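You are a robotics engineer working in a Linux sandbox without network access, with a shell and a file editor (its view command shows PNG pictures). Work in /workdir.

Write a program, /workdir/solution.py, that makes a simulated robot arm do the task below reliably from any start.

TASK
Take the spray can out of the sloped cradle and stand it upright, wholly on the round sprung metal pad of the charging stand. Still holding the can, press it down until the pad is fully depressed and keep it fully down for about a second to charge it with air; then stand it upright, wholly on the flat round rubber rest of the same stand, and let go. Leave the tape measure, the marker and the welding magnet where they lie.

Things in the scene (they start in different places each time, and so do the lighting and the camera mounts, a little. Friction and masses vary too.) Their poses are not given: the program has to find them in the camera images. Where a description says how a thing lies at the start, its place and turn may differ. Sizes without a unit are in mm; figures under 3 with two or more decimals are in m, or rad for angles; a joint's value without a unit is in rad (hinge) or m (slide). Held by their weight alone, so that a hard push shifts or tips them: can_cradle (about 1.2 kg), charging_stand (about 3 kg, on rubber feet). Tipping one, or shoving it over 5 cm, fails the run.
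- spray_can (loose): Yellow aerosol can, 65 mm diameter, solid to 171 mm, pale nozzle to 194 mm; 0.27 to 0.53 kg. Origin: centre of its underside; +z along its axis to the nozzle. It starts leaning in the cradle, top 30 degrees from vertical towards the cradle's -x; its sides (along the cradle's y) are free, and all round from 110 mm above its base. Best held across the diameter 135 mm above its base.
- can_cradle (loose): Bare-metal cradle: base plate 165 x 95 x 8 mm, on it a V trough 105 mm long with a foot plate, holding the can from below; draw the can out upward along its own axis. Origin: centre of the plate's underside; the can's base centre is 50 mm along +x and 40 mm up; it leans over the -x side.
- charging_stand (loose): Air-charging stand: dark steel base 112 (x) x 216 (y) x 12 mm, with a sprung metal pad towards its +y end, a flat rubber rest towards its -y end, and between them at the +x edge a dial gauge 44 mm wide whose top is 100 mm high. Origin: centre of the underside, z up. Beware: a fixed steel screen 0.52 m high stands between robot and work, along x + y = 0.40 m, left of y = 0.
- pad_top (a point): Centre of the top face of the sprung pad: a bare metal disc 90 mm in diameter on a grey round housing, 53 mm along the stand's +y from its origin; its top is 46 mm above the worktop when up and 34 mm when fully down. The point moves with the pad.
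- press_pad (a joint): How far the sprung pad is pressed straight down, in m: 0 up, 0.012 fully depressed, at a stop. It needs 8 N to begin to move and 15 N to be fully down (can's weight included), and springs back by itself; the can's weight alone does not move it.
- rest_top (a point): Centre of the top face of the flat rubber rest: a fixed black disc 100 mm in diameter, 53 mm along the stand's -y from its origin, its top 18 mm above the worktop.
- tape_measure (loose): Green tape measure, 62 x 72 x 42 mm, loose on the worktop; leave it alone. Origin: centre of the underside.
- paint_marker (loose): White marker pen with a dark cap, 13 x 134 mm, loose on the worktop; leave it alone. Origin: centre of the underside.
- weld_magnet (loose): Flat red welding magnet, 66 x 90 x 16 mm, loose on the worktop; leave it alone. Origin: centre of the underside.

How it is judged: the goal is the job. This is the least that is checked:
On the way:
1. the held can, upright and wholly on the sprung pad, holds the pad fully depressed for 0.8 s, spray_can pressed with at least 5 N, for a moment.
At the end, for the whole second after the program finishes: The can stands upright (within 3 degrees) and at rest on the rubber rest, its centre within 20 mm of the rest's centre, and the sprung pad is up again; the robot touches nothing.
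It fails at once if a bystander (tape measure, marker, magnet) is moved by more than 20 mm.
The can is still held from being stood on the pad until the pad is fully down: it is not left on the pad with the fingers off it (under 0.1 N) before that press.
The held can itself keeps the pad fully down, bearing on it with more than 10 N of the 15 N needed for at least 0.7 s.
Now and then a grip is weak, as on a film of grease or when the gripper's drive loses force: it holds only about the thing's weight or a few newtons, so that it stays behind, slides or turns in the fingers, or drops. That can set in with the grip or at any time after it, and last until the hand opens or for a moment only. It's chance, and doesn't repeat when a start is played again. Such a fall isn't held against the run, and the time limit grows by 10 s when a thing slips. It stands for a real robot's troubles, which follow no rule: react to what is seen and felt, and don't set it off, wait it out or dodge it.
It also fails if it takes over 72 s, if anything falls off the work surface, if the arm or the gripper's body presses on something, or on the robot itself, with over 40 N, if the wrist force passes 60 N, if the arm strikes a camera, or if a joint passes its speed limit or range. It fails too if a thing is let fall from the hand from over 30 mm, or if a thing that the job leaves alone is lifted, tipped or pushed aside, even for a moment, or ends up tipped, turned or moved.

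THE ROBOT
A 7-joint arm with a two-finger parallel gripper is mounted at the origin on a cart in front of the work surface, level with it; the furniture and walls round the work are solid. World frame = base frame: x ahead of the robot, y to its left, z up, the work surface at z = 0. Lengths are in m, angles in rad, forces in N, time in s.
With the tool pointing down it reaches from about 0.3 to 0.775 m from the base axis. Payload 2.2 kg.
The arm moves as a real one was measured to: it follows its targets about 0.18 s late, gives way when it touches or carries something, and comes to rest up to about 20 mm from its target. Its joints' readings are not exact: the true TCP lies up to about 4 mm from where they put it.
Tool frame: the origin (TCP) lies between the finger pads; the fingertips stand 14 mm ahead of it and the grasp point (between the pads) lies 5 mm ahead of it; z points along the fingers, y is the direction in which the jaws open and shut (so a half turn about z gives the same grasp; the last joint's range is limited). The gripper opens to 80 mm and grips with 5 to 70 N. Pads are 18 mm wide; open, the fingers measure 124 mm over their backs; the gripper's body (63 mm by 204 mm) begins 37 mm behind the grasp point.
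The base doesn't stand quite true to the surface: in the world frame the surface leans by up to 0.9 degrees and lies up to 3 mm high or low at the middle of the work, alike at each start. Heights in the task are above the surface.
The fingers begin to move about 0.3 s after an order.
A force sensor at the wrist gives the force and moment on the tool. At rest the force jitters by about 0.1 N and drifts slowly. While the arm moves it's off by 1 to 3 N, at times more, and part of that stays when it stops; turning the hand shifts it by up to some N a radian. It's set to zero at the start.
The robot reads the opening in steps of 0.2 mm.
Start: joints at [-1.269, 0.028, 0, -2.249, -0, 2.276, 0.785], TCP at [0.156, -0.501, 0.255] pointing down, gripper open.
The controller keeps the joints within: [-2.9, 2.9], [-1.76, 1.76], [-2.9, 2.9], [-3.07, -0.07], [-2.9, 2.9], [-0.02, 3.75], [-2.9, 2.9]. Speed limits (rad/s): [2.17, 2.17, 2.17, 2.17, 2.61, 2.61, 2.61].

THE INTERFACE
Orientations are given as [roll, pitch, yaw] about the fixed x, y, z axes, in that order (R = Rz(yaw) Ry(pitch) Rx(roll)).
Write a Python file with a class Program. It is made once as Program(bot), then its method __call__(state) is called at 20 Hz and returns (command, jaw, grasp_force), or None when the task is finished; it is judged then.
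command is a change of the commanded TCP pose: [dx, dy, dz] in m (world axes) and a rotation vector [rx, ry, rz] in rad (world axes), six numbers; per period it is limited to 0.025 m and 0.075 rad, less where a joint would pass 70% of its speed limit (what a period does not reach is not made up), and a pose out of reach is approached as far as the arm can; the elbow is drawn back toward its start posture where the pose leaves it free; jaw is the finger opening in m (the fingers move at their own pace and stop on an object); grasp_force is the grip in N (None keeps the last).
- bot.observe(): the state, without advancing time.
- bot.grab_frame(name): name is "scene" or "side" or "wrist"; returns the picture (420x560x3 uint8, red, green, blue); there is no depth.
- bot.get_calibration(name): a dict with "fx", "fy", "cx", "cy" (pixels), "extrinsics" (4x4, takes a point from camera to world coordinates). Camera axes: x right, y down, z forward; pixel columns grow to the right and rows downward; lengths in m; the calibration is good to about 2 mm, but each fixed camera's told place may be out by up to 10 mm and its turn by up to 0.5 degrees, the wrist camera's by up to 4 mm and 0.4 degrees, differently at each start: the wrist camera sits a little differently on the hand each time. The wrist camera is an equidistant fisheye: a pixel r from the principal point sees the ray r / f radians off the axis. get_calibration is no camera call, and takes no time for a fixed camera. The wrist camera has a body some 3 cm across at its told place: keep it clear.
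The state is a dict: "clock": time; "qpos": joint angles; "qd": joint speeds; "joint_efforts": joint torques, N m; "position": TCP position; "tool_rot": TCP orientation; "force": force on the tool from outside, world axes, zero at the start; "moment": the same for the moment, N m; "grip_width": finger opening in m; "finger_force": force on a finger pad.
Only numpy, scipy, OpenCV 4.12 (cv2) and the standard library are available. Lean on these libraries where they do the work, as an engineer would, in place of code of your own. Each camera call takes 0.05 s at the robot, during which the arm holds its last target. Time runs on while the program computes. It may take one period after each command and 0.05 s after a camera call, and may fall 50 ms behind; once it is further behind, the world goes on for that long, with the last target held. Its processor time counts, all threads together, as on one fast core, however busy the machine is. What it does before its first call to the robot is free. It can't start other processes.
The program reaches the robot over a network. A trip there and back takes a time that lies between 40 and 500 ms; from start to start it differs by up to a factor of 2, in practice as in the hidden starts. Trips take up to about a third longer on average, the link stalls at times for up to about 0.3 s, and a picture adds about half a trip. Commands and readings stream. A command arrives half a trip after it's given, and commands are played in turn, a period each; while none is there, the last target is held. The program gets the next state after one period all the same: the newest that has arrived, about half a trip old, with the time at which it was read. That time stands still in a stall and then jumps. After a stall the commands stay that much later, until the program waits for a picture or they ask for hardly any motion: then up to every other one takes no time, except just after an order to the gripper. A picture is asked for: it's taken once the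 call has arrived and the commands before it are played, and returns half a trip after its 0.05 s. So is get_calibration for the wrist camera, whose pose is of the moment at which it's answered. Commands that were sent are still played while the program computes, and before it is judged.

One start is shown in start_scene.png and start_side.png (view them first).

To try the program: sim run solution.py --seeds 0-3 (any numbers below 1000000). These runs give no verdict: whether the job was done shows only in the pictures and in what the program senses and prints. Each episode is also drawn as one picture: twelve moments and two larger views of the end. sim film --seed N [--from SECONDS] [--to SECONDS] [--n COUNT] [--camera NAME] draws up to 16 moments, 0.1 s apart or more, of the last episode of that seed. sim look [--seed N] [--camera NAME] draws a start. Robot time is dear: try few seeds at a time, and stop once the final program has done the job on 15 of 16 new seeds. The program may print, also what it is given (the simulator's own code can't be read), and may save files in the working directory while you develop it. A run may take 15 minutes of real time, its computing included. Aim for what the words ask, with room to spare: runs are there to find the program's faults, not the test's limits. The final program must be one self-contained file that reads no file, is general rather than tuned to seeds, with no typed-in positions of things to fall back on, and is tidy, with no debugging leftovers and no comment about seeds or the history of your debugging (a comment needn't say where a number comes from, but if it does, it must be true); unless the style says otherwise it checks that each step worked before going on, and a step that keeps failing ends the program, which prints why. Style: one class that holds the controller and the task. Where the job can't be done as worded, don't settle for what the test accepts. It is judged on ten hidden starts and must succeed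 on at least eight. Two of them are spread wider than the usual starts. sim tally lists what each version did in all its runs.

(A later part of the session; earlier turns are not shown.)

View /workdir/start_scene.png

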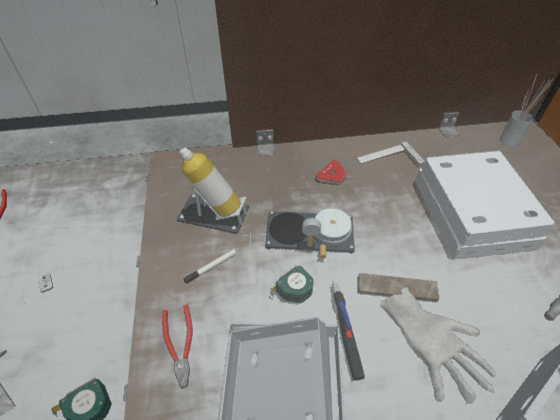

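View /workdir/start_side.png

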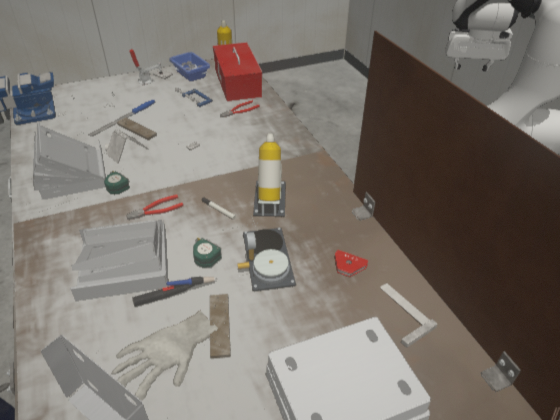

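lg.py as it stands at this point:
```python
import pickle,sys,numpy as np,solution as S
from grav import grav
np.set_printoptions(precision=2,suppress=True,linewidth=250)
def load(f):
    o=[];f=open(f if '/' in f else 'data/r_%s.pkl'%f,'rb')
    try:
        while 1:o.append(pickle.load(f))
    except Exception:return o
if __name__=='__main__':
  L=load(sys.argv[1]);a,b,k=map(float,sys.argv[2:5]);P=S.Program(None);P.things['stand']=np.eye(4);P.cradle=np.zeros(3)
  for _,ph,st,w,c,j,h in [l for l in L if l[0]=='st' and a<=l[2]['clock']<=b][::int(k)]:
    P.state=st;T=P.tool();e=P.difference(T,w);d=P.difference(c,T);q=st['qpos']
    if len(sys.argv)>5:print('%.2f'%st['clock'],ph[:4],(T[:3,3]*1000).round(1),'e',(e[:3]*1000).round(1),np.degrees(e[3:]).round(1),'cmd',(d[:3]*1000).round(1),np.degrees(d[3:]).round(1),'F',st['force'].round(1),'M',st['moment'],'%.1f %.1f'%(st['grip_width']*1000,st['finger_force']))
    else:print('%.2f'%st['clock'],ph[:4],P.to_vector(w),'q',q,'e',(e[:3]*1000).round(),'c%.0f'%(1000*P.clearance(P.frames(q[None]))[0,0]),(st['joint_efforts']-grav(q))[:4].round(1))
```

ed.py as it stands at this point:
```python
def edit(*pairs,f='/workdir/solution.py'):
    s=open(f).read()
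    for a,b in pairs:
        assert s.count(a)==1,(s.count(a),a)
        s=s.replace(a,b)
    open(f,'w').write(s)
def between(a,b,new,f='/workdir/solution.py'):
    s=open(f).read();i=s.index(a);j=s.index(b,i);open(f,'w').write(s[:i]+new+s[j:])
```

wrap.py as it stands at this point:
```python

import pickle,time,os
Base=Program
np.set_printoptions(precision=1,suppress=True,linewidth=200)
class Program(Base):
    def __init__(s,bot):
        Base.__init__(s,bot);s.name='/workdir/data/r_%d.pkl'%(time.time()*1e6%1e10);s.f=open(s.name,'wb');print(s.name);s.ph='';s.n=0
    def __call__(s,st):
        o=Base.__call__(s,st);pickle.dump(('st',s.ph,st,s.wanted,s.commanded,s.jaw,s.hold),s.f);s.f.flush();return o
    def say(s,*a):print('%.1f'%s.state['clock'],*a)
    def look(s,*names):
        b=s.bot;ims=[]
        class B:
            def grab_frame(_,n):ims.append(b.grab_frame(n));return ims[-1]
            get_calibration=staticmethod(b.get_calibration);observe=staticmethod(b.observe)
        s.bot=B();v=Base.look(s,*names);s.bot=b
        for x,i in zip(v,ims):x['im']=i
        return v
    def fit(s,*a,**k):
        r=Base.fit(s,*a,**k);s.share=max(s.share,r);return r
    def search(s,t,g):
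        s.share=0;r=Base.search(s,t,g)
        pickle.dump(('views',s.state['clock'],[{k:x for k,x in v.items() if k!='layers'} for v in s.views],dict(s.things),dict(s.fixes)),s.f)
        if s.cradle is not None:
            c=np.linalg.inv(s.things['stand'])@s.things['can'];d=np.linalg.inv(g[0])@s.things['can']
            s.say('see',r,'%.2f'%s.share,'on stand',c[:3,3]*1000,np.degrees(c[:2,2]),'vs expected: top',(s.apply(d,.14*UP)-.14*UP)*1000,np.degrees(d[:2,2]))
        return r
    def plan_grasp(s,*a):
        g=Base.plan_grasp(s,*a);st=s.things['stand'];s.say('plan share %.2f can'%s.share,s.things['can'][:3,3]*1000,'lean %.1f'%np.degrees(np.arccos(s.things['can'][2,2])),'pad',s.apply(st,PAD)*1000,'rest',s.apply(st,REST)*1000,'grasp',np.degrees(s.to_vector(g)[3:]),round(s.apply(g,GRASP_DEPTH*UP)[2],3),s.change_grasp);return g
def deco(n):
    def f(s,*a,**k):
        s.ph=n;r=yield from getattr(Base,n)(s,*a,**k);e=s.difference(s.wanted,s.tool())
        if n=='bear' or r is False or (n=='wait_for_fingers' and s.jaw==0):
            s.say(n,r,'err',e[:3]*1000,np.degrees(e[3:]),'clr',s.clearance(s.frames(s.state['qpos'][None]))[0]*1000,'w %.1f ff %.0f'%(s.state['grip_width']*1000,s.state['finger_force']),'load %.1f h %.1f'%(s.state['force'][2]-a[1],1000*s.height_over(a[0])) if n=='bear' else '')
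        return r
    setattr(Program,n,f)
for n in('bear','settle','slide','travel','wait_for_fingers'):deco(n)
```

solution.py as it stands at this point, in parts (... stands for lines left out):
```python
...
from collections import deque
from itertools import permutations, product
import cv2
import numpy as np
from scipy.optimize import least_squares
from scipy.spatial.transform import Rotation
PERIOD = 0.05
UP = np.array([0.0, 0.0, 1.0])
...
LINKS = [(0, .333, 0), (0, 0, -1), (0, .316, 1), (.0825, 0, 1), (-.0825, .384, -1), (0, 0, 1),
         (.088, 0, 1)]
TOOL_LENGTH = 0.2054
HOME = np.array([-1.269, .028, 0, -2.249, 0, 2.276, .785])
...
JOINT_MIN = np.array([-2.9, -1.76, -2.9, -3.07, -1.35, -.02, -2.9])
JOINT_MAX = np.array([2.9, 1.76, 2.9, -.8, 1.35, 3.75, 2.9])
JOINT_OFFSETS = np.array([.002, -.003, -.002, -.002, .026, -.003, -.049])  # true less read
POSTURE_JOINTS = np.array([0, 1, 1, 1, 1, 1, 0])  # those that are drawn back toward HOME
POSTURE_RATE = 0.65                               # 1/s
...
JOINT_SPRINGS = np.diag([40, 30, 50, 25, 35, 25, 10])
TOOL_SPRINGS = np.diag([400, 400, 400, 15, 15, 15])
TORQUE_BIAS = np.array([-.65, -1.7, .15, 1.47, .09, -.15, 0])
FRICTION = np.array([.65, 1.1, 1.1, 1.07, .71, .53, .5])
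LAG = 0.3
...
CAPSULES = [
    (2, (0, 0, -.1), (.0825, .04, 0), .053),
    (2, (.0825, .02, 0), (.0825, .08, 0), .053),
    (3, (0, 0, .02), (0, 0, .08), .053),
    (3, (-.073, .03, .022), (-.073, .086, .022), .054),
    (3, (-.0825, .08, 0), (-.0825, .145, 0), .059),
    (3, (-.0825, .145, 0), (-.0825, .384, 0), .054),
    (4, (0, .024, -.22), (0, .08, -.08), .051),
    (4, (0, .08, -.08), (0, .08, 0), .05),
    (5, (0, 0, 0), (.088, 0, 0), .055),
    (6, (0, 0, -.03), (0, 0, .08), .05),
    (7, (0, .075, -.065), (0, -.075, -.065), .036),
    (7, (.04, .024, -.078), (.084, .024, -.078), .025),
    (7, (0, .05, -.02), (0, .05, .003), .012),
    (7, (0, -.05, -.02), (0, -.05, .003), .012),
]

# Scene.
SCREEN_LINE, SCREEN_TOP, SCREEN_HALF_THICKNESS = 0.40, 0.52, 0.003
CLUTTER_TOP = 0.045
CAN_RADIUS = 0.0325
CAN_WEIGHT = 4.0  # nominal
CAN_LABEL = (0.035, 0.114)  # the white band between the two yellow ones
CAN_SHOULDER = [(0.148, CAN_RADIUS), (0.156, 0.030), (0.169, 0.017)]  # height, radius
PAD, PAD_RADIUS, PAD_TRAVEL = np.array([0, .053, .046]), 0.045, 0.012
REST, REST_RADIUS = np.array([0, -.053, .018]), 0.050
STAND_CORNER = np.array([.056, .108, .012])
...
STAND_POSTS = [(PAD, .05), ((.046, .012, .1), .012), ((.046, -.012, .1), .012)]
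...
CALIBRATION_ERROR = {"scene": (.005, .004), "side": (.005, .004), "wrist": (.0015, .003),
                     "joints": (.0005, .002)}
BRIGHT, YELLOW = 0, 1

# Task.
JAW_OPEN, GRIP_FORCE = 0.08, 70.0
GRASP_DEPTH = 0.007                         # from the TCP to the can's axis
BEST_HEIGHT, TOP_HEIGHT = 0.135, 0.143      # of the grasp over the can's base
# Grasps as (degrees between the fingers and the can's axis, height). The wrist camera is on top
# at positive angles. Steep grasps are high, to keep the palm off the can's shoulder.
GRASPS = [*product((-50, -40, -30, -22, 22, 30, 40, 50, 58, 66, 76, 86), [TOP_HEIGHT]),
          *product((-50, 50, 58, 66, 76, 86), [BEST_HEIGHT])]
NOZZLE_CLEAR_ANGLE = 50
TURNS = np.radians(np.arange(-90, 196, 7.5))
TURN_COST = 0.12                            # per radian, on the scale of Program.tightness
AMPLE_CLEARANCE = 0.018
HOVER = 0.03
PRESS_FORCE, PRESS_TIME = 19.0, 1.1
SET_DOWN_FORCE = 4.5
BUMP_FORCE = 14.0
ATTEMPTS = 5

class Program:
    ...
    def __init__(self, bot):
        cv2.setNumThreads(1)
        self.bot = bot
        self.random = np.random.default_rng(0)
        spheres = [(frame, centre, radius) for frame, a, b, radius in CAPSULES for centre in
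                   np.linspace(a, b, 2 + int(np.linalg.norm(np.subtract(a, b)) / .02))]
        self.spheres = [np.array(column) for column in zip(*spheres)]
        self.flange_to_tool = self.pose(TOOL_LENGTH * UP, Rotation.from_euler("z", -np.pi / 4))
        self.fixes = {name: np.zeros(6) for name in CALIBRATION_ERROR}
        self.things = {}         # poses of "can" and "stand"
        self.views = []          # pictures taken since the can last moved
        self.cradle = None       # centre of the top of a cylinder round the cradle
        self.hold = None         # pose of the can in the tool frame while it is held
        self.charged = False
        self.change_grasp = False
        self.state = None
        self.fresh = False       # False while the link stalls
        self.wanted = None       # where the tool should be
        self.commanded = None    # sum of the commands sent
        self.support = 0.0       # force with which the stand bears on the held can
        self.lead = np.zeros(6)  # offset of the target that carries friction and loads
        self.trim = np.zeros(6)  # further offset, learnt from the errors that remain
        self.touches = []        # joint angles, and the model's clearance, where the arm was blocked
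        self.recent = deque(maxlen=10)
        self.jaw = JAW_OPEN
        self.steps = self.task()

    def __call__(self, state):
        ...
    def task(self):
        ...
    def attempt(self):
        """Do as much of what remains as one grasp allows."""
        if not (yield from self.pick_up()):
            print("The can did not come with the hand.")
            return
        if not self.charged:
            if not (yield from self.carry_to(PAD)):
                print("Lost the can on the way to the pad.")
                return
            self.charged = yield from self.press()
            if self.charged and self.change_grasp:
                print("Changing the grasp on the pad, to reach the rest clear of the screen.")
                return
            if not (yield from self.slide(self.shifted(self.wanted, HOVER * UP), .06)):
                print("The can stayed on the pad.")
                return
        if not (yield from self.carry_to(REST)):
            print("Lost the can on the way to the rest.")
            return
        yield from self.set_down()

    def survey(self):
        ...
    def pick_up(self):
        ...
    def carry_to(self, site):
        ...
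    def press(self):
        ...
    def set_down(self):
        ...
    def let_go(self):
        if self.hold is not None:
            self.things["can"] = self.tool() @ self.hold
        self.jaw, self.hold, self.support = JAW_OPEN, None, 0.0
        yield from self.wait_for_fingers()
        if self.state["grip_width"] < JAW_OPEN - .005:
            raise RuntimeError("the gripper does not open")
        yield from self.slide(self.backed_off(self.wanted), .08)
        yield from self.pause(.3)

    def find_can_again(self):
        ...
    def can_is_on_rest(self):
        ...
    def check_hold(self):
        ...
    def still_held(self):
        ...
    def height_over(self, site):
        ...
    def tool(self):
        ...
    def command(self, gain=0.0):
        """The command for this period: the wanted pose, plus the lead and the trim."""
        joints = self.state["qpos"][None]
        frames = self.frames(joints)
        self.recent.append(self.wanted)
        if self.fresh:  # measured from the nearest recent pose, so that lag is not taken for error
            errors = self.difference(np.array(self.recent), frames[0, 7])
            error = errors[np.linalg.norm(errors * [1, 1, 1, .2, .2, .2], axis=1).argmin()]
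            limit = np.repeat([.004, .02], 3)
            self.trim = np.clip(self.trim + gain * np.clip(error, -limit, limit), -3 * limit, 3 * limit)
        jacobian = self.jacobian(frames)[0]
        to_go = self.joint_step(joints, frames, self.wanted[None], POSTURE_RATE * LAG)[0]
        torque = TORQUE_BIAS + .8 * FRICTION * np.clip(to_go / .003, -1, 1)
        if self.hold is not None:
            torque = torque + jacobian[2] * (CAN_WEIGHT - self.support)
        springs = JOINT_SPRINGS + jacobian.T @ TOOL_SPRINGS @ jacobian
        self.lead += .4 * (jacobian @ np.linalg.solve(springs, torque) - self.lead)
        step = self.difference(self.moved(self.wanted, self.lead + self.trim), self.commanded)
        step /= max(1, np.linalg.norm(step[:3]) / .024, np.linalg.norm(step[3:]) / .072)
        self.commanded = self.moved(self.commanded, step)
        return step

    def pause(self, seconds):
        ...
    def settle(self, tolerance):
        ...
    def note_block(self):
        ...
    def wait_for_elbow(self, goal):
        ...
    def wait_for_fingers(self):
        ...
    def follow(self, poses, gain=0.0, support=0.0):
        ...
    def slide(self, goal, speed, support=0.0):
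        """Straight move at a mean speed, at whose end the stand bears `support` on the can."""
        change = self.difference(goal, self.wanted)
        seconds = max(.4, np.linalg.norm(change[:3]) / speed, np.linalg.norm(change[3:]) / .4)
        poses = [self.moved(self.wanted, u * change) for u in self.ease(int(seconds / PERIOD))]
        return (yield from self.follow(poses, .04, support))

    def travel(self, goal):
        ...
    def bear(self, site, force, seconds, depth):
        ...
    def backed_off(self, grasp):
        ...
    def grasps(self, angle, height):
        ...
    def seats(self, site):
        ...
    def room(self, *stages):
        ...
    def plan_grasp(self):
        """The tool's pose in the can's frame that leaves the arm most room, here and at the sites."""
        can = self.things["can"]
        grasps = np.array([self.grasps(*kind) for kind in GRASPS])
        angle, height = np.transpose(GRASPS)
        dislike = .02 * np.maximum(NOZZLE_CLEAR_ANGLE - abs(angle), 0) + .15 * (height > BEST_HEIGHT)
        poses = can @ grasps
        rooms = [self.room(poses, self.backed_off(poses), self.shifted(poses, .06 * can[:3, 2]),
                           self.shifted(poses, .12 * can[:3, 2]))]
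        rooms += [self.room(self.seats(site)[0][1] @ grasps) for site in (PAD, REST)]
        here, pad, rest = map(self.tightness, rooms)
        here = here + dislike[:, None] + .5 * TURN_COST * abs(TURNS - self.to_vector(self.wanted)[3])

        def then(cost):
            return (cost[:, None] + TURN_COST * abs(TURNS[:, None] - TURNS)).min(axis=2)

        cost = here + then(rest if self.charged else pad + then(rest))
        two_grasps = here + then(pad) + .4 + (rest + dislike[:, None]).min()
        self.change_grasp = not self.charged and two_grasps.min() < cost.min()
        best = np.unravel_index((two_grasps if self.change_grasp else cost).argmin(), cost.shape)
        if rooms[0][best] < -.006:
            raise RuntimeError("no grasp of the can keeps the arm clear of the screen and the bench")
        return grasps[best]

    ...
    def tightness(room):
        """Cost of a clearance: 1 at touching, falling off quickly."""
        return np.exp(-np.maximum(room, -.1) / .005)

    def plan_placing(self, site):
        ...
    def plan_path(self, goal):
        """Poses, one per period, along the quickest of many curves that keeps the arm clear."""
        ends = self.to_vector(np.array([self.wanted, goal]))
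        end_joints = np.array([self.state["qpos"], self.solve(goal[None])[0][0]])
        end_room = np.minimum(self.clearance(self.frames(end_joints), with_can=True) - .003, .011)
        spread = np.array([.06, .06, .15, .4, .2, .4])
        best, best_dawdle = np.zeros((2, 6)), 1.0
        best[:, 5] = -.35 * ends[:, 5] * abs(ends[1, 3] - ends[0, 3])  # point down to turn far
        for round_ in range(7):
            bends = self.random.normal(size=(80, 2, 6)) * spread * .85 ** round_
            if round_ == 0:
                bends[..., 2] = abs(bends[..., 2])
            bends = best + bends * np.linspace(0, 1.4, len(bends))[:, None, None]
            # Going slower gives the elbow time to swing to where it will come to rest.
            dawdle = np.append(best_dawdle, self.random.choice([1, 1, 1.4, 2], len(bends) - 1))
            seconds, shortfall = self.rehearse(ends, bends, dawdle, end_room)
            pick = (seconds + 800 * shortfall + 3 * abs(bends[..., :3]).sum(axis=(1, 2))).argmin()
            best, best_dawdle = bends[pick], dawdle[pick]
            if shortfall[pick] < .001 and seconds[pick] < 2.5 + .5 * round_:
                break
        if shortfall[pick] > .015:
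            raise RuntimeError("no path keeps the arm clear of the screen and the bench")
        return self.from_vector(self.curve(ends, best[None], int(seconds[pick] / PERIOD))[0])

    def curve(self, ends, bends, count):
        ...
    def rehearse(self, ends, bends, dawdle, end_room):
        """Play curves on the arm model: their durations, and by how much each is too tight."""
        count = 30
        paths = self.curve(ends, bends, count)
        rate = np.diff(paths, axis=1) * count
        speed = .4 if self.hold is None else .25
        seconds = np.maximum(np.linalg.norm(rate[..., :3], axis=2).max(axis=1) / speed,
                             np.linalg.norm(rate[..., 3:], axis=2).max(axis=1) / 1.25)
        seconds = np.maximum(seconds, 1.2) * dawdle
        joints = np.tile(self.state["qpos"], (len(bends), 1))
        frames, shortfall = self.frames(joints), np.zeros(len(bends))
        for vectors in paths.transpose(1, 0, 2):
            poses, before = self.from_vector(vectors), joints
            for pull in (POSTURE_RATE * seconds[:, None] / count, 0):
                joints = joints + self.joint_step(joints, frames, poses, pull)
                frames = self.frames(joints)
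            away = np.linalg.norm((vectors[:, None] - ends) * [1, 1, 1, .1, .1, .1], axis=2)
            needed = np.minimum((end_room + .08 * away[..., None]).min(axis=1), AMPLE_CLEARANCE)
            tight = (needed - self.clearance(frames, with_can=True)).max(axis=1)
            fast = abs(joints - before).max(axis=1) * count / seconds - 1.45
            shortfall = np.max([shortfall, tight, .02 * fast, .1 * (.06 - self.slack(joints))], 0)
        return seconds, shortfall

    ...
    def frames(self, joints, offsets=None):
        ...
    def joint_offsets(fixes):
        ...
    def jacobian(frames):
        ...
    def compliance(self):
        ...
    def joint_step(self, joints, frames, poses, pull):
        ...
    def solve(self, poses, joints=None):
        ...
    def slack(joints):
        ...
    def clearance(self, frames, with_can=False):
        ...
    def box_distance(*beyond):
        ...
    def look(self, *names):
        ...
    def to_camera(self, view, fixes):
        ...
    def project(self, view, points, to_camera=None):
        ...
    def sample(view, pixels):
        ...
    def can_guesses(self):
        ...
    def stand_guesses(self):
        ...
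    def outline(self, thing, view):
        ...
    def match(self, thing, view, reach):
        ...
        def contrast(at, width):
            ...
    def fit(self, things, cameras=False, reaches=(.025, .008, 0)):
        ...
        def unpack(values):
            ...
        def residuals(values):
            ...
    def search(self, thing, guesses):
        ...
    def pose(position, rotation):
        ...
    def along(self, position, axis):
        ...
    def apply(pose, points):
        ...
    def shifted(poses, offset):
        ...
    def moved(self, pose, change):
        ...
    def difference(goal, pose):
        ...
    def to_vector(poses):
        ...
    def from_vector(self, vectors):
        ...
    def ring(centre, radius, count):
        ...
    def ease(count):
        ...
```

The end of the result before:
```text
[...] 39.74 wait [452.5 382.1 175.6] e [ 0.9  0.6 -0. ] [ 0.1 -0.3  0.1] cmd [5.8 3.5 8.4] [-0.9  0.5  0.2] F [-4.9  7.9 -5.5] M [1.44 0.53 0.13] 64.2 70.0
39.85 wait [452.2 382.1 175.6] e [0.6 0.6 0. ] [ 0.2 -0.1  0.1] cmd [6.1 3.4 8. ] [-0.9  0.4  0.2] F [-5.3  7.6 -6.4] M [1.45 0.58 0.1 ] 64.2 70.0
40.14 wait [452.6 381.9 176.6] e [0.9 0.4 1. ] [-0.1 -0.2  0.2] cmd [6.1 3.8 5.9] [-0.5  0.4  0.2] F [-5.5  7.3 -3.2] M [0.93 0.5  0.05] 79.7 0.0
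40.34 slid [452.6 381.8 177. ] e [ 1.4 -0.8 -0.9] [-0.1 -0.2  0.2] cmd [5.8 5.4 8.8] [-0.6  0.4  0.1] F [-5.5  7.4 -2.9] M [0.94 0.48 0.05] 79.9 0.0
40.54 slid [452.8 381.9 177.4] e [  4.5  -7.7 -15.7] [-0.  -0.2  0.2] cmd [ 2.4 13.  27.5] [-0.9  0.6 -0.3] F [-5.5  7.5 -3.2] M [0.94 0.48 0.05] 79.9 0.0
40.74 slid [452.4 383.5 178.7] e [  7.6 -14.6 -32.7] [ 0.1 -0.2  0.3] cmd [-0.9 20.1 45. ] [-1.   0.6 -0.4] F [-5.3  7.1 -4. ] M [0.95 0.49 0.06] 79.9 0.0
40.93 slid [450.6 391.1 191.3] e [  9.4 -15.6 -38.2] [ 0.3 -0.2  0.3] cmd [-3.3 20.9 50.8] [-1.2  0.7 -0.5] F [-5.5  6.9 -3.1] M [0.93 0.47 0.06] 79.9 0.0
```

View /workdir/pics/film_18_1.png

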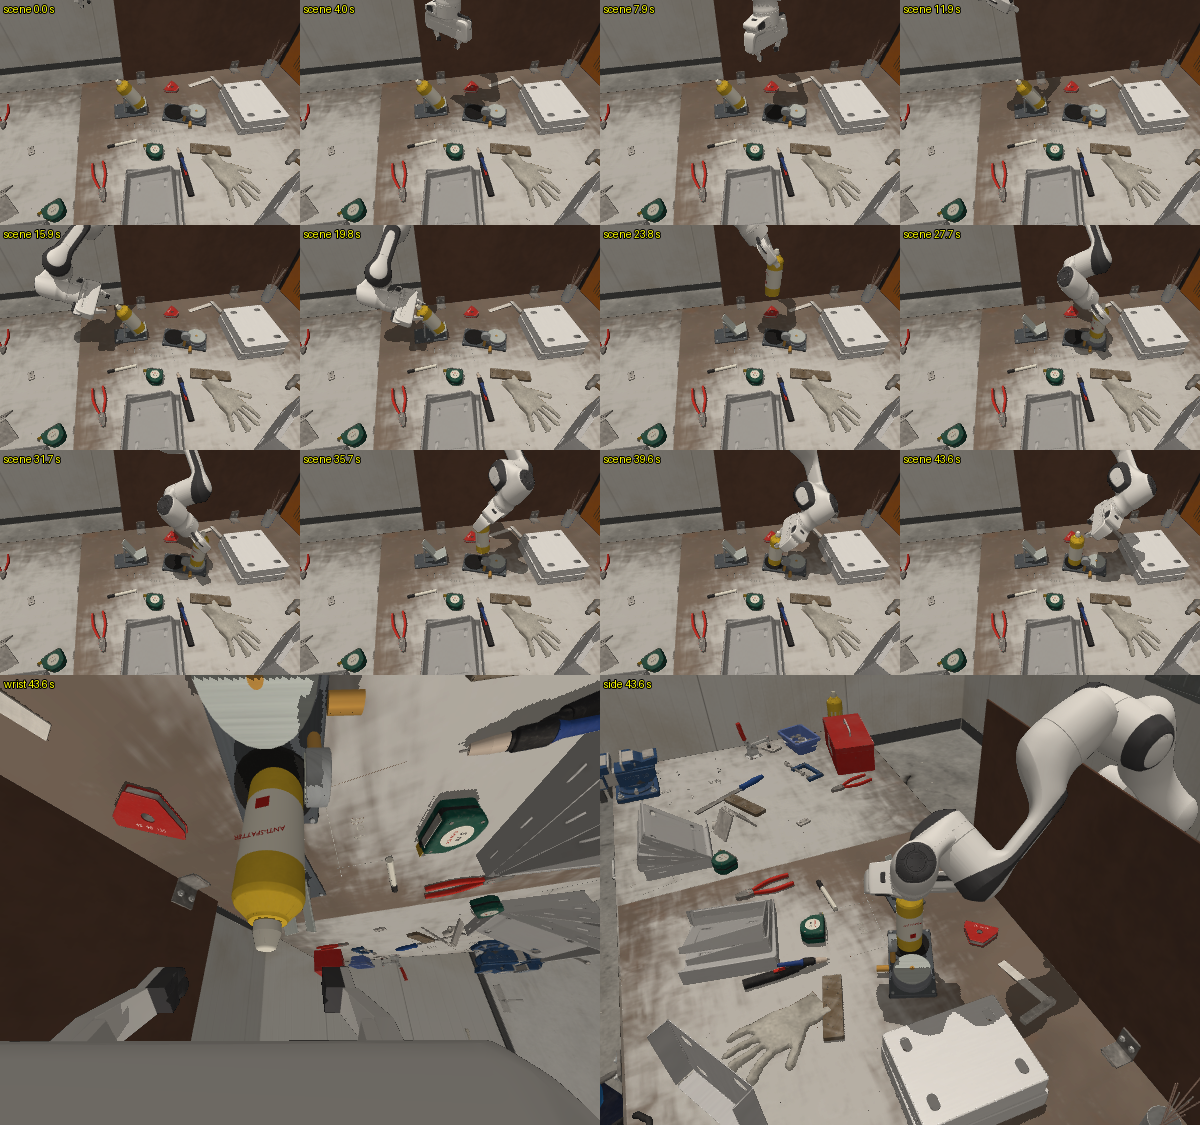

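```bash
cd /workdir; cat > opt.py <<'E'
from lg import *
from solution import *
L=[l for l in load(sys.argv[1]) if l[0]=='views'][int(sys.argv[2]) if len(sys.argv)>2 else -1];P=Program(None);P.things=L[3];can=P.things['can'];P.cradle=P.apply(can,.06*UP)+.04*UP
G=GRASPS+[(-58,.143),(-66,.143),(-76,.143),(10,.143),(-10,.143)]
g=np.array([P.grasps(*k) for k in G]);R=[P.room(can@g,P.backed_off(can@g))]+[P.room(P.seats(s)[0][1]@g) for s in(PAD,REST)]
for i,k in enumerate(G):print(k,*['%6.1f @%4d'%(r[i].max()*1000,np.degrees(TURNS[r[i].argmax()])) for r in R])
E
python3 opt.py 34422023
```

```text
(-50, 0.143)   13.1 @  75  -16.0 @ 150    9.0 @ -75
(-40, 0.143)    9.2 @  59  -14.3 @ 150  -12.8 @ 127
(-30, 0.143)   -3.0 @  45   -4.9 @ 150  -11.2 @ 119
(-22, 0.143)  -10.9 @  45   -2.4 @ 150  -11.6 @ 105
(22, 0.143)  -16.4 @ 195   -2.4 @ -29  -11.6 @ -75
(30, 0.143)  -10.4 @ 195   -4.9 @ -29  -11.2 @ -59
(40, 0.143)   -7.7 @ 195  -14.3 @ -29  -12.8 @ -52
(50, 0.143)  -15.5 @ 195  -26.1 @   7    9.0 @ 105
(58, 0.143)  -45.9 @ 187  -26.3 @ 112   18.0 @  90
(66, 0.143)  -53.0 @ 112   -7.2 @ 112   18.0 @  75
(76, 0.143)  -38.4 @ 127   15.4 @ 105   18.0 @  82
(86, 0.143)  -24.3 @ 127   18.0 @  90   18.0 @  82
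(-50, 0.135)    8.8 @  82  -22.5 @ 150    9.9 @ -75
(50, 0.135)  -17.3 @ 195  -27.5 @   7    9.9 @ 105
(58, 0.135)  -48.0 @ 187  -25.9 @ 112   18.0 @  90
(66, 0.135)  -51.5 @ 165   -6.6 @ 105   18.0 @  75
(76, 0.135)  -38.8 @ 127   14.0 @ 105   18.0 @  82
(86, 0.135)  -27.1 @ 127   18.0 @  90   18.0 @  82
(-58, 0.143)   15.6 @  82  -26.3 @ -67   18.0 @ -90
(-66, 0.143)   15.4 @  90   -7.2 @ -67   18.0 @ -90
(-76, 0.143)    8.1 @  97   15.4 @ -75   18.0 @ -90
(10, 0.143)  -30.6 @ 195   -4.2 @ -22  -16.4 @ -90
(-10, 0.143)  -30.2 @  29   -4.2 @ 157  -14.8 @  67
```

```bash
cd /workdir; python3 - <<'E'
from ed import *
between('GRASPS = [','NOZZLE_CLEAR_ANGLE = ','''GRASPS = [(side * angle, height) for side in (1, -1) for angle, height in
          (*product((22, 30, 40, 50, 58, 66, 76, 86), [TOP_HEIGHT]),
           *product((50, 62, 74, 84), [BEST_HEIGHT]))]
''')
between('        cost = here + then(rest if','        if rooms[0][best]','''        if self.charged:
            options = {None: here + then(rest)}
        else:
            again = REGRASP_COST + dislike[:, None]
            options = {None: here + then(pad + then(rest)),
                       "pad": here + then(pad) + (again + .5 * pad + then(rest)).min(),
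                       "rest": here + then(rest) + (again + rest + then(pad + then(rest))).min()}
        self.change_grasp_on = min(options, key=lambda place: options[place].min())
        best = np.unravel_index(options[self.change_grasp_on].argmin(), here.shape)
''')
between('        spread = np.array([.06','        if shortfall[pick] > .015','''        spread = np.array([.06, .12, .15, .4, .2, .4])
        best, best_dawdle = np.zeros((2, 6)), 1.0
        best[:, 5] = -.3 * ends[:, 5] * abs(ends[1, 3] - ends[0, 3])  # point down to turn far
        for round_ in range(9):
            count = 80 if round_ else 200
            bends = self.random.normal(size=(count, 2, 6)) * spread * .85 ** round_
            if round_ == 0:  # the ways past the screen are over it and to its right
                bends[..., 2] = abs(bends[..., 2])
                bends[1::2, :, 1] = -2 * abs(bends[1::2, :, 1])
            bends = best + bends * np.linspace(0, 1.4, count)[:, None, None]
            # Going slower gives the elbow time to swing to where it will come to rest.
            dawdle = np.append(best_dawdle, self.random.choice([1, 1, 1.3, 1.8], count - 1))
            seconds, shortfall = self.rehearse(ends, bends, dawdle, end_room)
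            pick = (seconds + 800 * shortfall + 2 * abs(bends[..., :3]).sum(axis=(1, 2))).argmin()
            best, best_dawdle = bends[pick], dawdle[pick]
            if shortfall[pick] < .001 + .0003 * round_ and seconds[pick] < 2.5 + .5 * round_:
                break
''')
between('        return self.from_vector(self.curve(','        joints = np.tile(self.state["qpos"]','''        return self.from_vector(self.curves(ends, best[None], int(seconds[pick] / PERIOD))[0][0])

    def curves(self, ends, bends, count):
        """Cubic Bezier curves between two pose vectors, with the inner points moved by `bends`.

        Returns `count` points of each, evenly spaced in time, and the time that each takes.
        """
        def at(u):
            bend = 3 * u * (1 - u) * ((1 - u) * bends[:, :1] + u * bends[:, 1:])
            return ends[0] + u * (ends[1] - ends[0]) + bend

        grid = np.linspace(0, 1, 60)
        steps = np.diff(at(grid[:, None]), axis=1)
        speeds = np.repeat([.35 if self.hold is None else .22, 1.15], 3)
        times = np.linalg.norm(steps / speeds, axis=2)
        times = np.cumsum(np.hypot(times, .4 * times.mean(axis=1, keepdims=True)) + 1e-9, axis=1)
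        eased = self.ease(count)
        u = np.array([np.interp(eased * row[-1], np.append(0, row), grid) for row in times])
        return at(u[..., None]), np.maximum(times[:, -1], 1.2)

    def rehearse(self, ends, bends, dawdle, end_room):
        """Play curves on the arm model: their durations, and by how much each is too tight."""
        count = 30
        paths, seconds = self.curves(ends, bends, count)
        seconds = seconds * dawdle
''')
edit(('self.change_grasp = False','self.change_grasp_on = None  # "pad" or "rest", if one grasp cannot reach everything'),
('''        if not self.charged:
            if not (yield from self.carry_to(PAD))''','''        if not self.charged and self.change_grasp_on != "rest":
            if not (yield from self.carry_to(PAD))'''),
('self.charged and self.change_grasp:','self.charged and self.change_grasp_on == "pad":'),
('AMPLE_CLEARANCE = 0','REGRASP_COST = 0.4\nAMPLE_CLEARANCE = 0'),
('(.084, .024, -.078), .025)','(.084, .024, -.078), .03)'),
('.8 * FRICTION','.7 * FRICTION'),('seconds = max(.4,','seconds = max(.6,'),
('''        """Cost of a clearance: 1 at touching, falling off quickly."""
        return np.exp(-np.maximum(room, -.1) / .005)''','''        """Cost of a clearance: it rises steeply as the arm comes near to touching."""
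        return 1.5 * np.exp(-np.maximum(room, -.1) / .004)'''),
('''        self.jaw, self.hold, self.support = JAW_OPEN, None, 0.0
        yield from self.wait_for_fingers()
''','''        if self.jaw != JAW_OPEN:
            self.jaw, self.hold, self.support = JAW_OPEN, None, 0.0
            yield from self.wait_for_fingers()
'''),
)
E
sed -i 's/s.change_grasp)/s.change_grasp_on)/; s/.load %.1f h %.1f.%(s.state\[.force.\]\[2\]-a\[1\],/"h %.1f"%(/' wrap.py
export OMP_NUM_THREADS=1 OPENBLAS_NUM_THREADS=1; python3 dry.py 0 80 | cut -c1-230
```

```text
0 noz[0.55 0.4 ] pad[0.63 0.17] rest[0.63 0.06] t37+1.5 v1.2 min[ 0. 10.] | grasp 30 e1.2 y123 c6 | pad 3.5s e0.8 y120 c0 | grasp -74 e1.4 y112 c18 | rest 1.4s e1.8 y112 c49   
1 noz[0.62 0.11] pad[0.51 0.49] rest[0.52 0.39] t32+1.2 v1.4 min[ 1. 10.] | grasp -30 e1.7 y115 c6 | pad 3.5s e1.9 y14 c6 | rest 1.4s e1.2 y-37 c9  
2 noz[0.52 0.38] pad[0.55 0.15] rest[0.63 0.09] t34+1.4 v1.3 min[ 4. 14.] | grasp 50 e1.6 y116 c13 | pad 3.6s e1.0 y97 c4 | rest 1.5s e1.1 y-67 c11  
3 noz[0.59 0.11] pad[0.43 0.39] rest[0.51 0.33] t33+1.4 v1.3 min[10. 16.] | grasp 40 e0.9 y-53 c20 | pad 3.6s e0.6 y104 c13 | rest 1.4s e0.6 y119 c11  
4 noz[0.52 0.34] pad[0.62 0.16] rest[0.71 0.12] t12+1.2 v1.2 min[11. 10.] | grasp 66 e1.3 y116 c12 Giving up: no path keeps the arm clear of the screen and the bench 
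5 noz[0.59 0.11] pad[0.52 0.47] rest[0.58 0.38] t34+1.1 v1.4 min[ 2. 18.] | grasp -30 e1.0 y111 c5 | pad 3.5s e1.7 y0 c9 | rest 1.4s e1.5 y-7 c2  
6 noz[0.57 0.37] pad[0.6  0.17] rest[0.64 0.07] t38+1.2 v1.2 min[ 3. 12.] | grasp 40 e0.8 y131 c6 | pad 3.5s e1.8 y112 c3 | grasp -84 e2.1 y112 c29 | rest 1.3s e1.6 y112 c44   
7 noz[0.62 0.16] pad[0.49 0.47] rest[0.57 0.4 ] t41+1.6 v1.4 min[ 5. 16.] | grasp -40 e0.9 y111 c6 | pad 3.6s e1.4 y-30 c10 | grasp -22 e2.0 y-22 c17 | rest 1.4s e0.8 y0 c5   
8 noz[0.5  0.33] pad[0.58 0.24] rest[0.61 0.14] t33+1.3 v1.3 min[-2. -4.] | grasp 50 e0.6 y120 c12 | pad 3.5s e1.1 y127 c-2 | grasp 30 e0.9 y112 c9 | rest 1.4s e0.7 y105 c-2   
9 noz[0.58 0.11] pad[0.52 0.41] rest[0.59 0.32] t31+1.2 v1.4 min[-0. 14.] | grasp -40 e1.3 y114 c22 | pad 3.6s e1.3 y-30 c11 | rest 1.4s e1.4 y-30 c0  
10 noz[0.51 0.31] pad[0.62 0.14] rest[0.71 0.08] t35+1.4 v1.3 min[-6.  8.] | grasp 62 e0.7 y110 c10 | pad 3.4s e1.1 y-67 c12 | rest 1.3s e1.9 y-75 c12  
11 noz[0.59 0.08] pad[0.44 0.43] rest[0.51 0.35] t32+1.3 v1.3 min[ 9. 13.] | grasp 40 e0.8 y-76 c40 | pad 3.4s e1.3 y127 c12 | rest 1.4s e0.7 y127 c9  
12 noz[0.56 0.39] pad[0.58 0.24] rest[0.59 0.14] t33+1.3 v1.2 min[-1. 13.] | grasp 30 e1.0 y124 c7 | pad 3.5s e0.9 y112 c9 | grasp 30 e1.3 y112 c12 | rest 1.4s e1.5 y89 c-0   
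13 noz[0.59 0.17] pad[0.51 0.46] rest[0.6 0.4] t44+2.2 v1.3 min[-3. 12.] | grasp 50 e0.7 y-62 c11 | pad 3.6s e1.3 y172 c7 | grasp -22 e1.3 y-7 c14 | rest 1.4s e0.7 y29 c-1   
14 noz[0.53 0.36] pad[0.61 0.16] rest[0.69 0.09] t44+1.8 v1.3 min[ 6. 12.] | grasp -50 e0.4 y-51 c13 | rest 1.3s e1.5 y89 c19 | grasp -84 e0.5 y90 c67 | pad 3.4s e2.2 y89 c46 | rest 1.4s e1.7 y90 c64  
15 noz[0.65 0.08] pad[0.52 0.48] rest[0.55 0.37] t30+1.2 v1.4 min[ 4. 13.] | grasp -40 e0.7 y84 c40 | pad 3.4s e2.0 y-8 c6 | rest 1.4s e1.7 y-30 c5  
16 noz[0.52 0.29] pad[0.62 0.19] rest[0.62 0.08] t48+1.8 v1.3 min[ 9. 13.] | grasp 50 e0.6 y105 c10 | rest 1.4s e1.4 y-67 c14 | grasp 74 e0.7 y-74 c59 | pad 3.5s e1.5 y-74 c20 | rest 1.3s e1.7 y-74 c61  
17 noz[0.67 0.06] pad[0.52 0.4 ] rest[0.58 0.31] t30+1.1 v1.4 min[ 3. 12.] | grasp -30 e1.5 y92 c38 | pad 3.6s e1.1 y-37 c14 | rest 1.4s e1.0 y-37 c4  
18 noz[0.57 0.36] pad[0.59 0.22] rest[0.62 0.11] t41+1.7 v1.2 min[ 5. 11.] | grasp 40 e1.1 y123 c6 | pad 3.5s e1.5 y120 c6 | grasp -86 e1.5 y120 c15 | rest 1.4s e2.5 y120 c27   
19 noz[0.62 0.15] pad[0.49 0.49] rest[0.52 0.39] t34+1.4 v1.2 min[ 1. 12.] | grasp 40 e0.4 y-69 c9 | pad 3.4s e1.6 y164 c9 | rest 1.4s e1.2 y142 c8  
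20 noz[0.5 0.3] pad[0.59 0.19] rest[0.59 0.08] t45+1.9 v1.3 min[5. 9.] | grasp 62 e0.9 y106 c14 | rest 1.4s e1.4 y-52 c16 | grasp 74 e1.3 y-59 c41 | pad 3.5s e1.7 y-67 c12 | rest 1.4s e1.3 y-67 c57  
21 noz[0.63 0.07] pad[0.51 0.44] rest[0.58 0.36] t38+1.0 v1.5 min[ 1. 16.] | grasp -22 e0.9 y103 c9 | pad 3.5s e1.4 y120 c7 | rest 1.4s e1.1 y-15 c1  
22 noz[0.51 0.41] pad[0.6  0.16] rest[0.6  0.05] t32+1.8 v1.9 min[-62.  14.] | grasp 66 e1.0 y132 c13 | pad 3.6s e0.7 y-59 c-62 Giving up: no path keeps the arm clear of the screen and the bench 
23 noz[0.66 0.16] pad[0.53 0.46] rest[0.54 0.35] t33+1.5 v1.2 min[ 4. 14.] | grasp 40 e0.5 y-69 c8 | pad 3.6s e2.2 y171 c4 | rest 1.4s e1.6 y142 c6  
24 noz[0.52 0.36] pad[0.57 0.17] rest[0.63 0.09] t36+1.3 v1.3 min[ 1. 12.] | grasp 50 e0.6 y118 c12 | pad 3.5s e1.4 y112 c1 | rest 1.4s e1.3 y-67 c10  
25 noz[0.58 0.08] pad[0.47 0.39] rest[0.49 0.28] t31+1.2 v1.3 min[ 5. 14.] | grasp 50 e2.6 y-61 c42 | pad 3.4s e1.9 y127 c9 | rest 1.4s e1.3 y104 c5  
26 noz[0.55 0.36] pad[0.62 0.16] rest[0.61 0.06] t39+1.3 v1.2 min[-7. 15.] | grasp 66 e1.6 y133 c12 | pad 3.5s e1.1 y-59 c6 | rest 1.4s e1.2 y-60 c37  
27 noz[0.69 0.15] pad[0.54 0.42] rest[0.54 0.32] t34+1.5 v1.2 min[ 7. 16.] | grasp 40 e0.5 y-81 c10 | pad 3.6s e1.6 y157 c9 | rest 1.4s e1.5 y127 c8  
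28 noz[0.46 0.33] pad[0.61 0.22] rest[0.69 0.15] t49+2.0 v1.3 min[ 7. 12.] | grasp 62 e0.5 y96 c15 | rest 1.4s e1.1 y-82 c14 | grasp -84 e0.8 y97 c41 | pad 3.5s e2.1 y104 c24 | rest 1.4s e1.6 y104 c12  
29 noz[0.6  0.06] pad[0.44 0.44] rest[0.49 0.34] t32+1.2 v1.3 min[10. 14.] | grasp 40 e2.4 y-61 c40 | pad 3.5s e0.7 y127 c12 | rest 1.4s e0.9 y119 c10  
30 noz[0.54 0.39] pad[0.59 0.19] rest[0.58 0.08] t35+1.2 v1.3 min[ 5. 16.] | grasp 40 e0.2 y132 c10 | pad 3.5s e1.3 y112 c5 | grasp -84 e1.8 y112 c26 | rest 1.4s e2.4 y112 c63   
31 noz[0.66 0.06] pad[0.52 0.38] rest[0.59 0.3 ] t29+0.9 v1.4 min[ 3. 14.] | grasp -30 e1.2 y99 c35 | pad 3.5s e1.1 y-45 c15 | rest 1.4s e1.2 y-37 c3  
32 noz[0.53 0.41] pad[0.56 0.2 ] rest[0.6 0.1] t39+1.6 v1.5 min[ 2. 11.] | grasp 50 e2.7 y131 c12 | pad 3.5s e1.4 y112 c5 | grasp -86 e1.3 y127 c16 | rest 1.3s e2.3 y127 c21   
33 noz[0.65 0.1 ] pad[0.46 0.42] rest[0.55 0.37] t32+1.0 v1.4 min[ 3. 13.] | grasp -30 e0.5 y91 c10 | pad 3.5s e1.4 y150 c7 | rest 1.4s e1.4 y-22 c5  
34 noz[0.51 0.38] pad[0.55 0.23] rest[0.57 0.13] t43+1.6 v1.3 min[1. 6.] | grasp 50 e0.5 y126 c12 | pad 3.4s e1.5 y119 c4 | grasp 66 e1.6 y127 c1 | rest 1.3s e1.2 y-59 c14   
35 noz[0.59 0.06] pad[0.45 0.41] rest[0.54 0.36] t32+1.0 v1.4 min[ 7. 17.] | grasp -30 e0.6 y128 c20 | pad 3.6s e1.1 y157 c7 | rest 1.4s e1.0 y-37 c9  
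36 noz[0.53 0.35] pad[0.53 0.16] rest[0.62 0.1 ] t35+1.2 v1.3 min[ 2. 11.] | grasp 50 e0.7 y118 c12 | pad 3.5s e1.7 y97 c2 | grasp -84 e0.6 y112 c25 | rest 1.3s e2.7 y112 c40   
37 noz[0.62 0.11] pad[0.54 0.46] rest[0.53 0.35] t31+0.9 v1.4 min[ 5. 14.] | grasp -30 e1.5 y114 c8 | pad 3.5s e2.0 y22 c5 | rest 1.4s e1.4 y-44 c9  
38 noz[0.56 0.29] pad[0.58 0.15] rest[0.65 0.08] t33+1.2 v1.3 min[2. 9.] | grasp 50 e0.5 y119 c9 | pad 3.5s e1.4 y104 c2 | rest 1.4s e0.5 y-67 c18  
39 noz[0.65 0.15] pad[0.51 0.45] rest[0.52 0.34] t34+1.4 v1.2 min[ 4. 17.] | grasp 40 e0.4 y-68 c11 | pad 3.6s e1.6 y157 c11 | rest 1.4s e1.7 y127 c9  
40 noz[0.53 0.4 ] pad[0.59 0.19] rest[0.69 0.14] t35+1.2 v1.2 min[ 5. 11.] | grasp 40 e1.8 y123 c9 | pad 3.6s e1.9 y112 c5 | grasp -84 e1.4 y112 c27 | rest 1.4s e2.4 y104 c18   
41 noz[0.68 0.1 ] pad[0.56 0.47] rest[0.57 0.37] t30+0.9 v1.3 min[1. 7.] | grasp -30 e1.5 y94 c15 | pad 3.6s e1.3 y52 c1 | rest 1.4s e1.8 y-22 c4  
42 noz[0.46 0.41] pad[0.6  0.16] rest[0.69 0.1 ] t48+1.7 v1.3 min[ 1. 12.] | grasp 50 e0.6 y120 c16 | rest 1.4s e1.1 y-75 c8 | grasp 74 e1.2 y-82 c40 | pad 3.4s e1.7 y-82 c25 | rest 1.3s e2.7 y-82 c37  
43 noz[0.65 0.09] pad[0.54 0.39] rest[0.53 0.29] t32+1.2 v1.3 min[7. 9.] | grasp 40 e2.6 y-71 c26 | pad 3.5s e1.5 y149 c11 | rest 1.4s e1.6 y112 c7  
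44 noz[0.47 0.39] pad[0.55 0.16] rest[0.59 0.06] t35+1.3 v1.3 min[ 4. 16.] | grasp 50 e0.8 y121 c19 | pad 3.5s e1.3 y105 c4 | rest 1.4s e1.2 y-59 c14  
45 noz[0.64 0.15] pad[0.48 0.43] rest[0.56 0.36] t31+1.1 v1.3 min[6. 9.] | grasp -40 e1.8 y107 c10 | pad 3.5s e1.7 y-22 c7 | rest 1.4s e1.3 y-30 c6  
46 noz[0.56 0.3 ] pad[0.65 0.15] rest[0.67 0.04] t34+1.2 v1.3 min[ 5. 11.] | grasp 62 e1.1 y126 c8 | pad 3.5s e1.4 y-67 c12 | rest 1.4s e1.9 y-67 c25  
47 noz[0.7 0.1] pad[0.52 0.47] rest[0.57 0.37] t30+1.0 v1.4 min[ 5. 14.] | grasp -30 e0.2 y84 c16 | pad 3.6s e1.6 y-7 c11 | rest 1.4s e1.5 y-22 c5  
48 noz[0.53 0.39] pad[0.58 0.2 ] rest[0.63 0.1 ] t38+1.6 v1.3 min[-0. 17.] | grasp 50 e1.0 y133 c12 | pad 3.5s e1.5 y119 c3 | grasp -84 e1.5 y119 c20 | rest 1.3s e1.7 y119 c19   
49 noz[0.66 0.06] pad[0.48 0.45] rest[0.52 0.35] t31+1.0 v1.4 min[ 5. 13.] | grasp -22 e1.5 y106 c20 | pad 3.6s e1.1 y134 c10 | rest 1.4s e1.3 y-52 c11  
50 noz[0.48 0.37] pad[0.62 0.22] rest[0.68 0.13] t47+2.0 v1.4 min[-0. 12.] | grasp 62 e0.5 y128 c12 | rest 1.5s e1.2 y-74 c13 | grasp -84 e1.3 y104 c36 | pad 3.5s e2.2 y104 c22 | rest 1.3s e2.1 y104 c27  
51 noz[0.67 0.09] pad[0.55 0.42] rest[0.57 0.32] t30+0.9 v1.3 min[ 4. 10.] | grasp -30 e0.7 y85 c18 | pad 3.5s e1.7 y0 c7 | rest 1.4s e1.4 y-37 c4  
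52 noz[0.52 0.41] pad[0.6  0.19] rest[0.65 0.1 ] t35+1.4 v1.2 min[ 2. 13.] | grasp 40 e1.5 y116 c12 | pad 3.5s e1.8 y120 c4 | grasp -84 e1.2 y112 c24 | rest 1.4s e2.3 y112 c26   
53 noz[0.59 0.14] pad[0.45 0.46] rest[0.48 0.36] t36+1.7 v1.3 min[ 7. 12.] | grasp 40 e2.0 y-57 c9 | pad 3.4s e1.4 y134 c8 | rest 1.4s e1.3 y119 c10  
54 noz[0.46 0.34] pad[0.59 0.2 ] rest[0.58 0.09] t46+1.8 v1.3 min[11. 12.] | grasp 62 e0.4 y112 c13 | rest 1.4s e1.4 y-52 c18 | grasp -84 e1.0 y97 c78 | pad 3.5s e2.9 y97 c25 | rest 1.3s e1.7 y97 c78  
55 noz[0.64 0.15] pad[0.54 0.48] rest[0.56 0.38] t31+1.0 v1.4 min[-3. 16.] | grasp -40 e0.4 y98 c8 | pad 3.6s e1.5 y45 c-3 | rest 1.4s e1.4 y-22 c3  
56 noz[0.52 0.32] pad[0.59 0.11] rest[0.69 0.06] t35+1.2 v1.3 min[ 0. 12.] | grasp 62 e0.5 y120 c11 | pad 3.5s e1.2 y-52 c14 | rest 1.4s e1.3 y-75 c25  
57 noz[0.63 0.08] pad[0.49 0.42] rest[0.58 0.36] t30+1.1 v1.4 min[ 5. 13.] | grasp -30 e0.9 y92 c15 | pad 3.6s e1.0 y-37 c13 | rest 1.4s e0.8 y-22 c5  
58 noz[0.51 0.4 ] pad[0.58 0.23] rest[0.6  0.13] t46+1.6 v1.3 min[-7. 12.] | grasp 50 e1.4 y124 c12 | pad 3.5s e1.7 y127 c5 | grasp 58 e1.2 y134 c3 | rest 1.4s e1.0 y-67 c2   
59 noz[0.6  0.08] pad[0.52 0.48] rest[0.53 0.37] t31+1.0 v1.3 min[ 6. 14.] | grasp -30 e0.8 y92 c10 | pad 3.6s e2.0 y14 c6 | rest 1.4s e1.7 y-45 c9  
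60 noz[0.55 0.36] pad[0.6  0.14] rest[0.59 0.04] t33+1.2 v1.3 min[-5. 15.] | grasp 66 e2.0 y141 c9 | pad 3.5s e0.9 y-59 c14 | rest 1.3s e1.6 y-60 c48  
61 noz[0.63 0.18] pad[0.47 0.46] rest[0.54 0.38] t37+1.7 v1.3 min[ 1. 13.] | grasp 40 e1.2 y-65 c1 | pad 3.4s e1.4 y142 c11 | rest 1.4s e0.9 y142 c9  
62 noz[0.53 0.4 ] pad[0.59 0.2 ] rest[0.67 0.13] t37+1.4 v1.2 min[ 6. 14.] | grasp 40 e0.6 y124 c11 | pad 3.5s e1.6 y112 c6 | grasp -84 e1.6 y120 c17 | rest 1.4s e1.6 y105 c29   
63 noz[0.6  0.08] pad[0.52 0.5 ] rest[0.53 0.39] t30+1.0 v1.4 min[ 5. 13.] | grasp -30 e1.1 y99 c15 | pad 3.6s e2.0 y22 c5 | rest 1.4s e1.7 y-29 c8  
64 noz[0.55 0.3 ] pad[0.67 0.2 ] rest[0.66 0.09] t48+1.6 v1.2 min[ 8. 11.] | grasp 50 e0.5 y111 c9 | rest 1.4s e1.3 y-67 c11 | grasp 74 e1.3 y-74 c42 | pad 3.5s e2.3 y-74 c14 | rest 1.4s e1.7 y-75 c43  
65 noz[0.69 0.13] pad[0.45 0.44] rest[0.48 0.34] t33+1.3 v1.2 min[ 4. 19.] | grasp 40 e0.9 y-75 c10 | pad 3.5s e0.7 y127 c11 | rest 1.1s e1.3 y112 c12  
66 noz[0.51 0.39] pad[0.66 0.21] rest[0.66 0.11] t45+1.6 v1.2 min[ 2. 14.] | grasp 58 e0.6 y126 c15 | rest 1.4s e1.5 y-67 c13 | grasp 74 e1.1 y-74 c39 | pad 3.6s e1.7 y-74 c10 | rest 1.4s e1.9 y-74 c39  
67 noz[0.65 0.11] pad[0.48 0.39] rest[0.53 0.3 ] t33+1.3 v1.3 min[ 7. 15.] | grasp 40 e1.9 y-61 c15 | pad 3.5s e0.8 y126 c14 | rest 1.4s e1.4 y119 c8  
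68 noz[0.57 0.37] pad[0.58 0.22] rest[0.65 0.14] t39+1.7 v1.2 min[ 1. 13.] | grasp 50 e2.0 y139 c8 | pad 3.5s e1.4 y119 c5 | grasp -86 e1.9 y127 c7 | rest 1.4s e1.3 y112 c22   
69 noz[0.64 0.16] pad[0.48 0.42] rest[0.57 0.36] t37+1.6 v1.2 min[ 4. 14.] | grasp 40 e1.9 y-65 c13 | pad 3.6s e0.8 y134 c13 | rest 1.4s e1.3 y157 c4  
70 noz[0.54 0.34] pad[0.59 0.22] rest[0.62 0.11] t37+1.7 v1.3 min[3. 5.] | grasp 50 e0.4 y128 c14 | pad 3.5s e1.4 y127 c3 | grasp -86 e1.9 y119 c15 | rest 1.3s e1.1 y120 c27   
71 noz[0.6  0.07] pad[0.45 0.43] rest[0.53 0.36] t32+1.2 v1.3 min[ 9. 17.] | grasp 40 e0.3 y-53 c24 | pad 3.5s e0.9 y127 c13 | rest 1.4s e1.0 y134 c9  
72 noz[0.54 0.33] pad[0.64 0.14] rest[0.66 0.03] t35+1.2 v1.3 min[7. 5.] | grasp 62 e1.9 y116 c11 | pad 3.5s e1.2 y-67 c16 | rest 1.4s e1.7 y-67 c32  
73 noz[0.61 0.06] pad[0.5  0.42] rest[0.53 0.32] t33+1.2 v1.3 min[ 5. 11.] | grasp 40 e0.3 y-57 c26 | pad 3.4s e1.2 y142 c13 | rest 1.4s e1.2 y127 c7  
74 noz[0.52 0.35] pad[0.62 0.18] rest[0.69 0.1 ] t48+1.7 v1.2 min[ 4. 14.] | grasp 50 e0.5 y120 c13 | rest 1.4s e0.7 y-82 c11 | grasp 74 e0.6 y-82 c38 | pad 3.6s e1.7 y-67 c23 | rest 1.4s e1.4 y-75 c20  
75 noz[0.69 0.15] pad[0.45 0.39] rest[0.52 0.31] t33+1.3 v1.2 min[2. 9.] | grasp 40 e1.0 y-79 c9 | pad 3.4s e1.2 y112 c16 | rest 1.4s e1.2 y119 c9  
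76 noz[0.46 0.33] pad[0.61 0.23] rest[0.68 0.15] t53+1.9 v1.3 min[5. 9.] | grasp 62 e0.5 y113 c12 | rest 1.3s e1.4 y-82 c13 | grasp -84 e0.6 y105 c22 | pad 3.5s e2.0 y112 c16 | rest 1.4s e1.5 y104 c16  
77 noz[0.62 0.11] pad[0.54 0.45] rest[0.56 0.34] t30+1.0 v1.4 min[ 3. 18.] | grasp -30 e1.1 y105 c10 | pad 3.5s e1.7 y0 c7 | rest 1.4s e1.2 y-37 c6  
78 noz[0.49 0.36] pad[0.58 0.23] rest[0.63 0.14] t44+1.6 v1.3 min[-12.  12.] | grasp 50 e0.5 y121 c15 | pad 3.6s e0.9 y127 c4 | grasp 58 e1.6 y127 c5 | rest 1.5s e0.9 y-67 c3   
79 noz[0.59 0.08] pad[0.52 0.37] rest[0.61 0.32] t39+1.4 v1.3 min[ 1. 10.] | grasp 50 e0.9 y-83 c65 | pad 3.6s e1.4 y134 c8 | grasp 22 e1.3 y134 c18 | rest 1.4s e1.2 y157 c1
```

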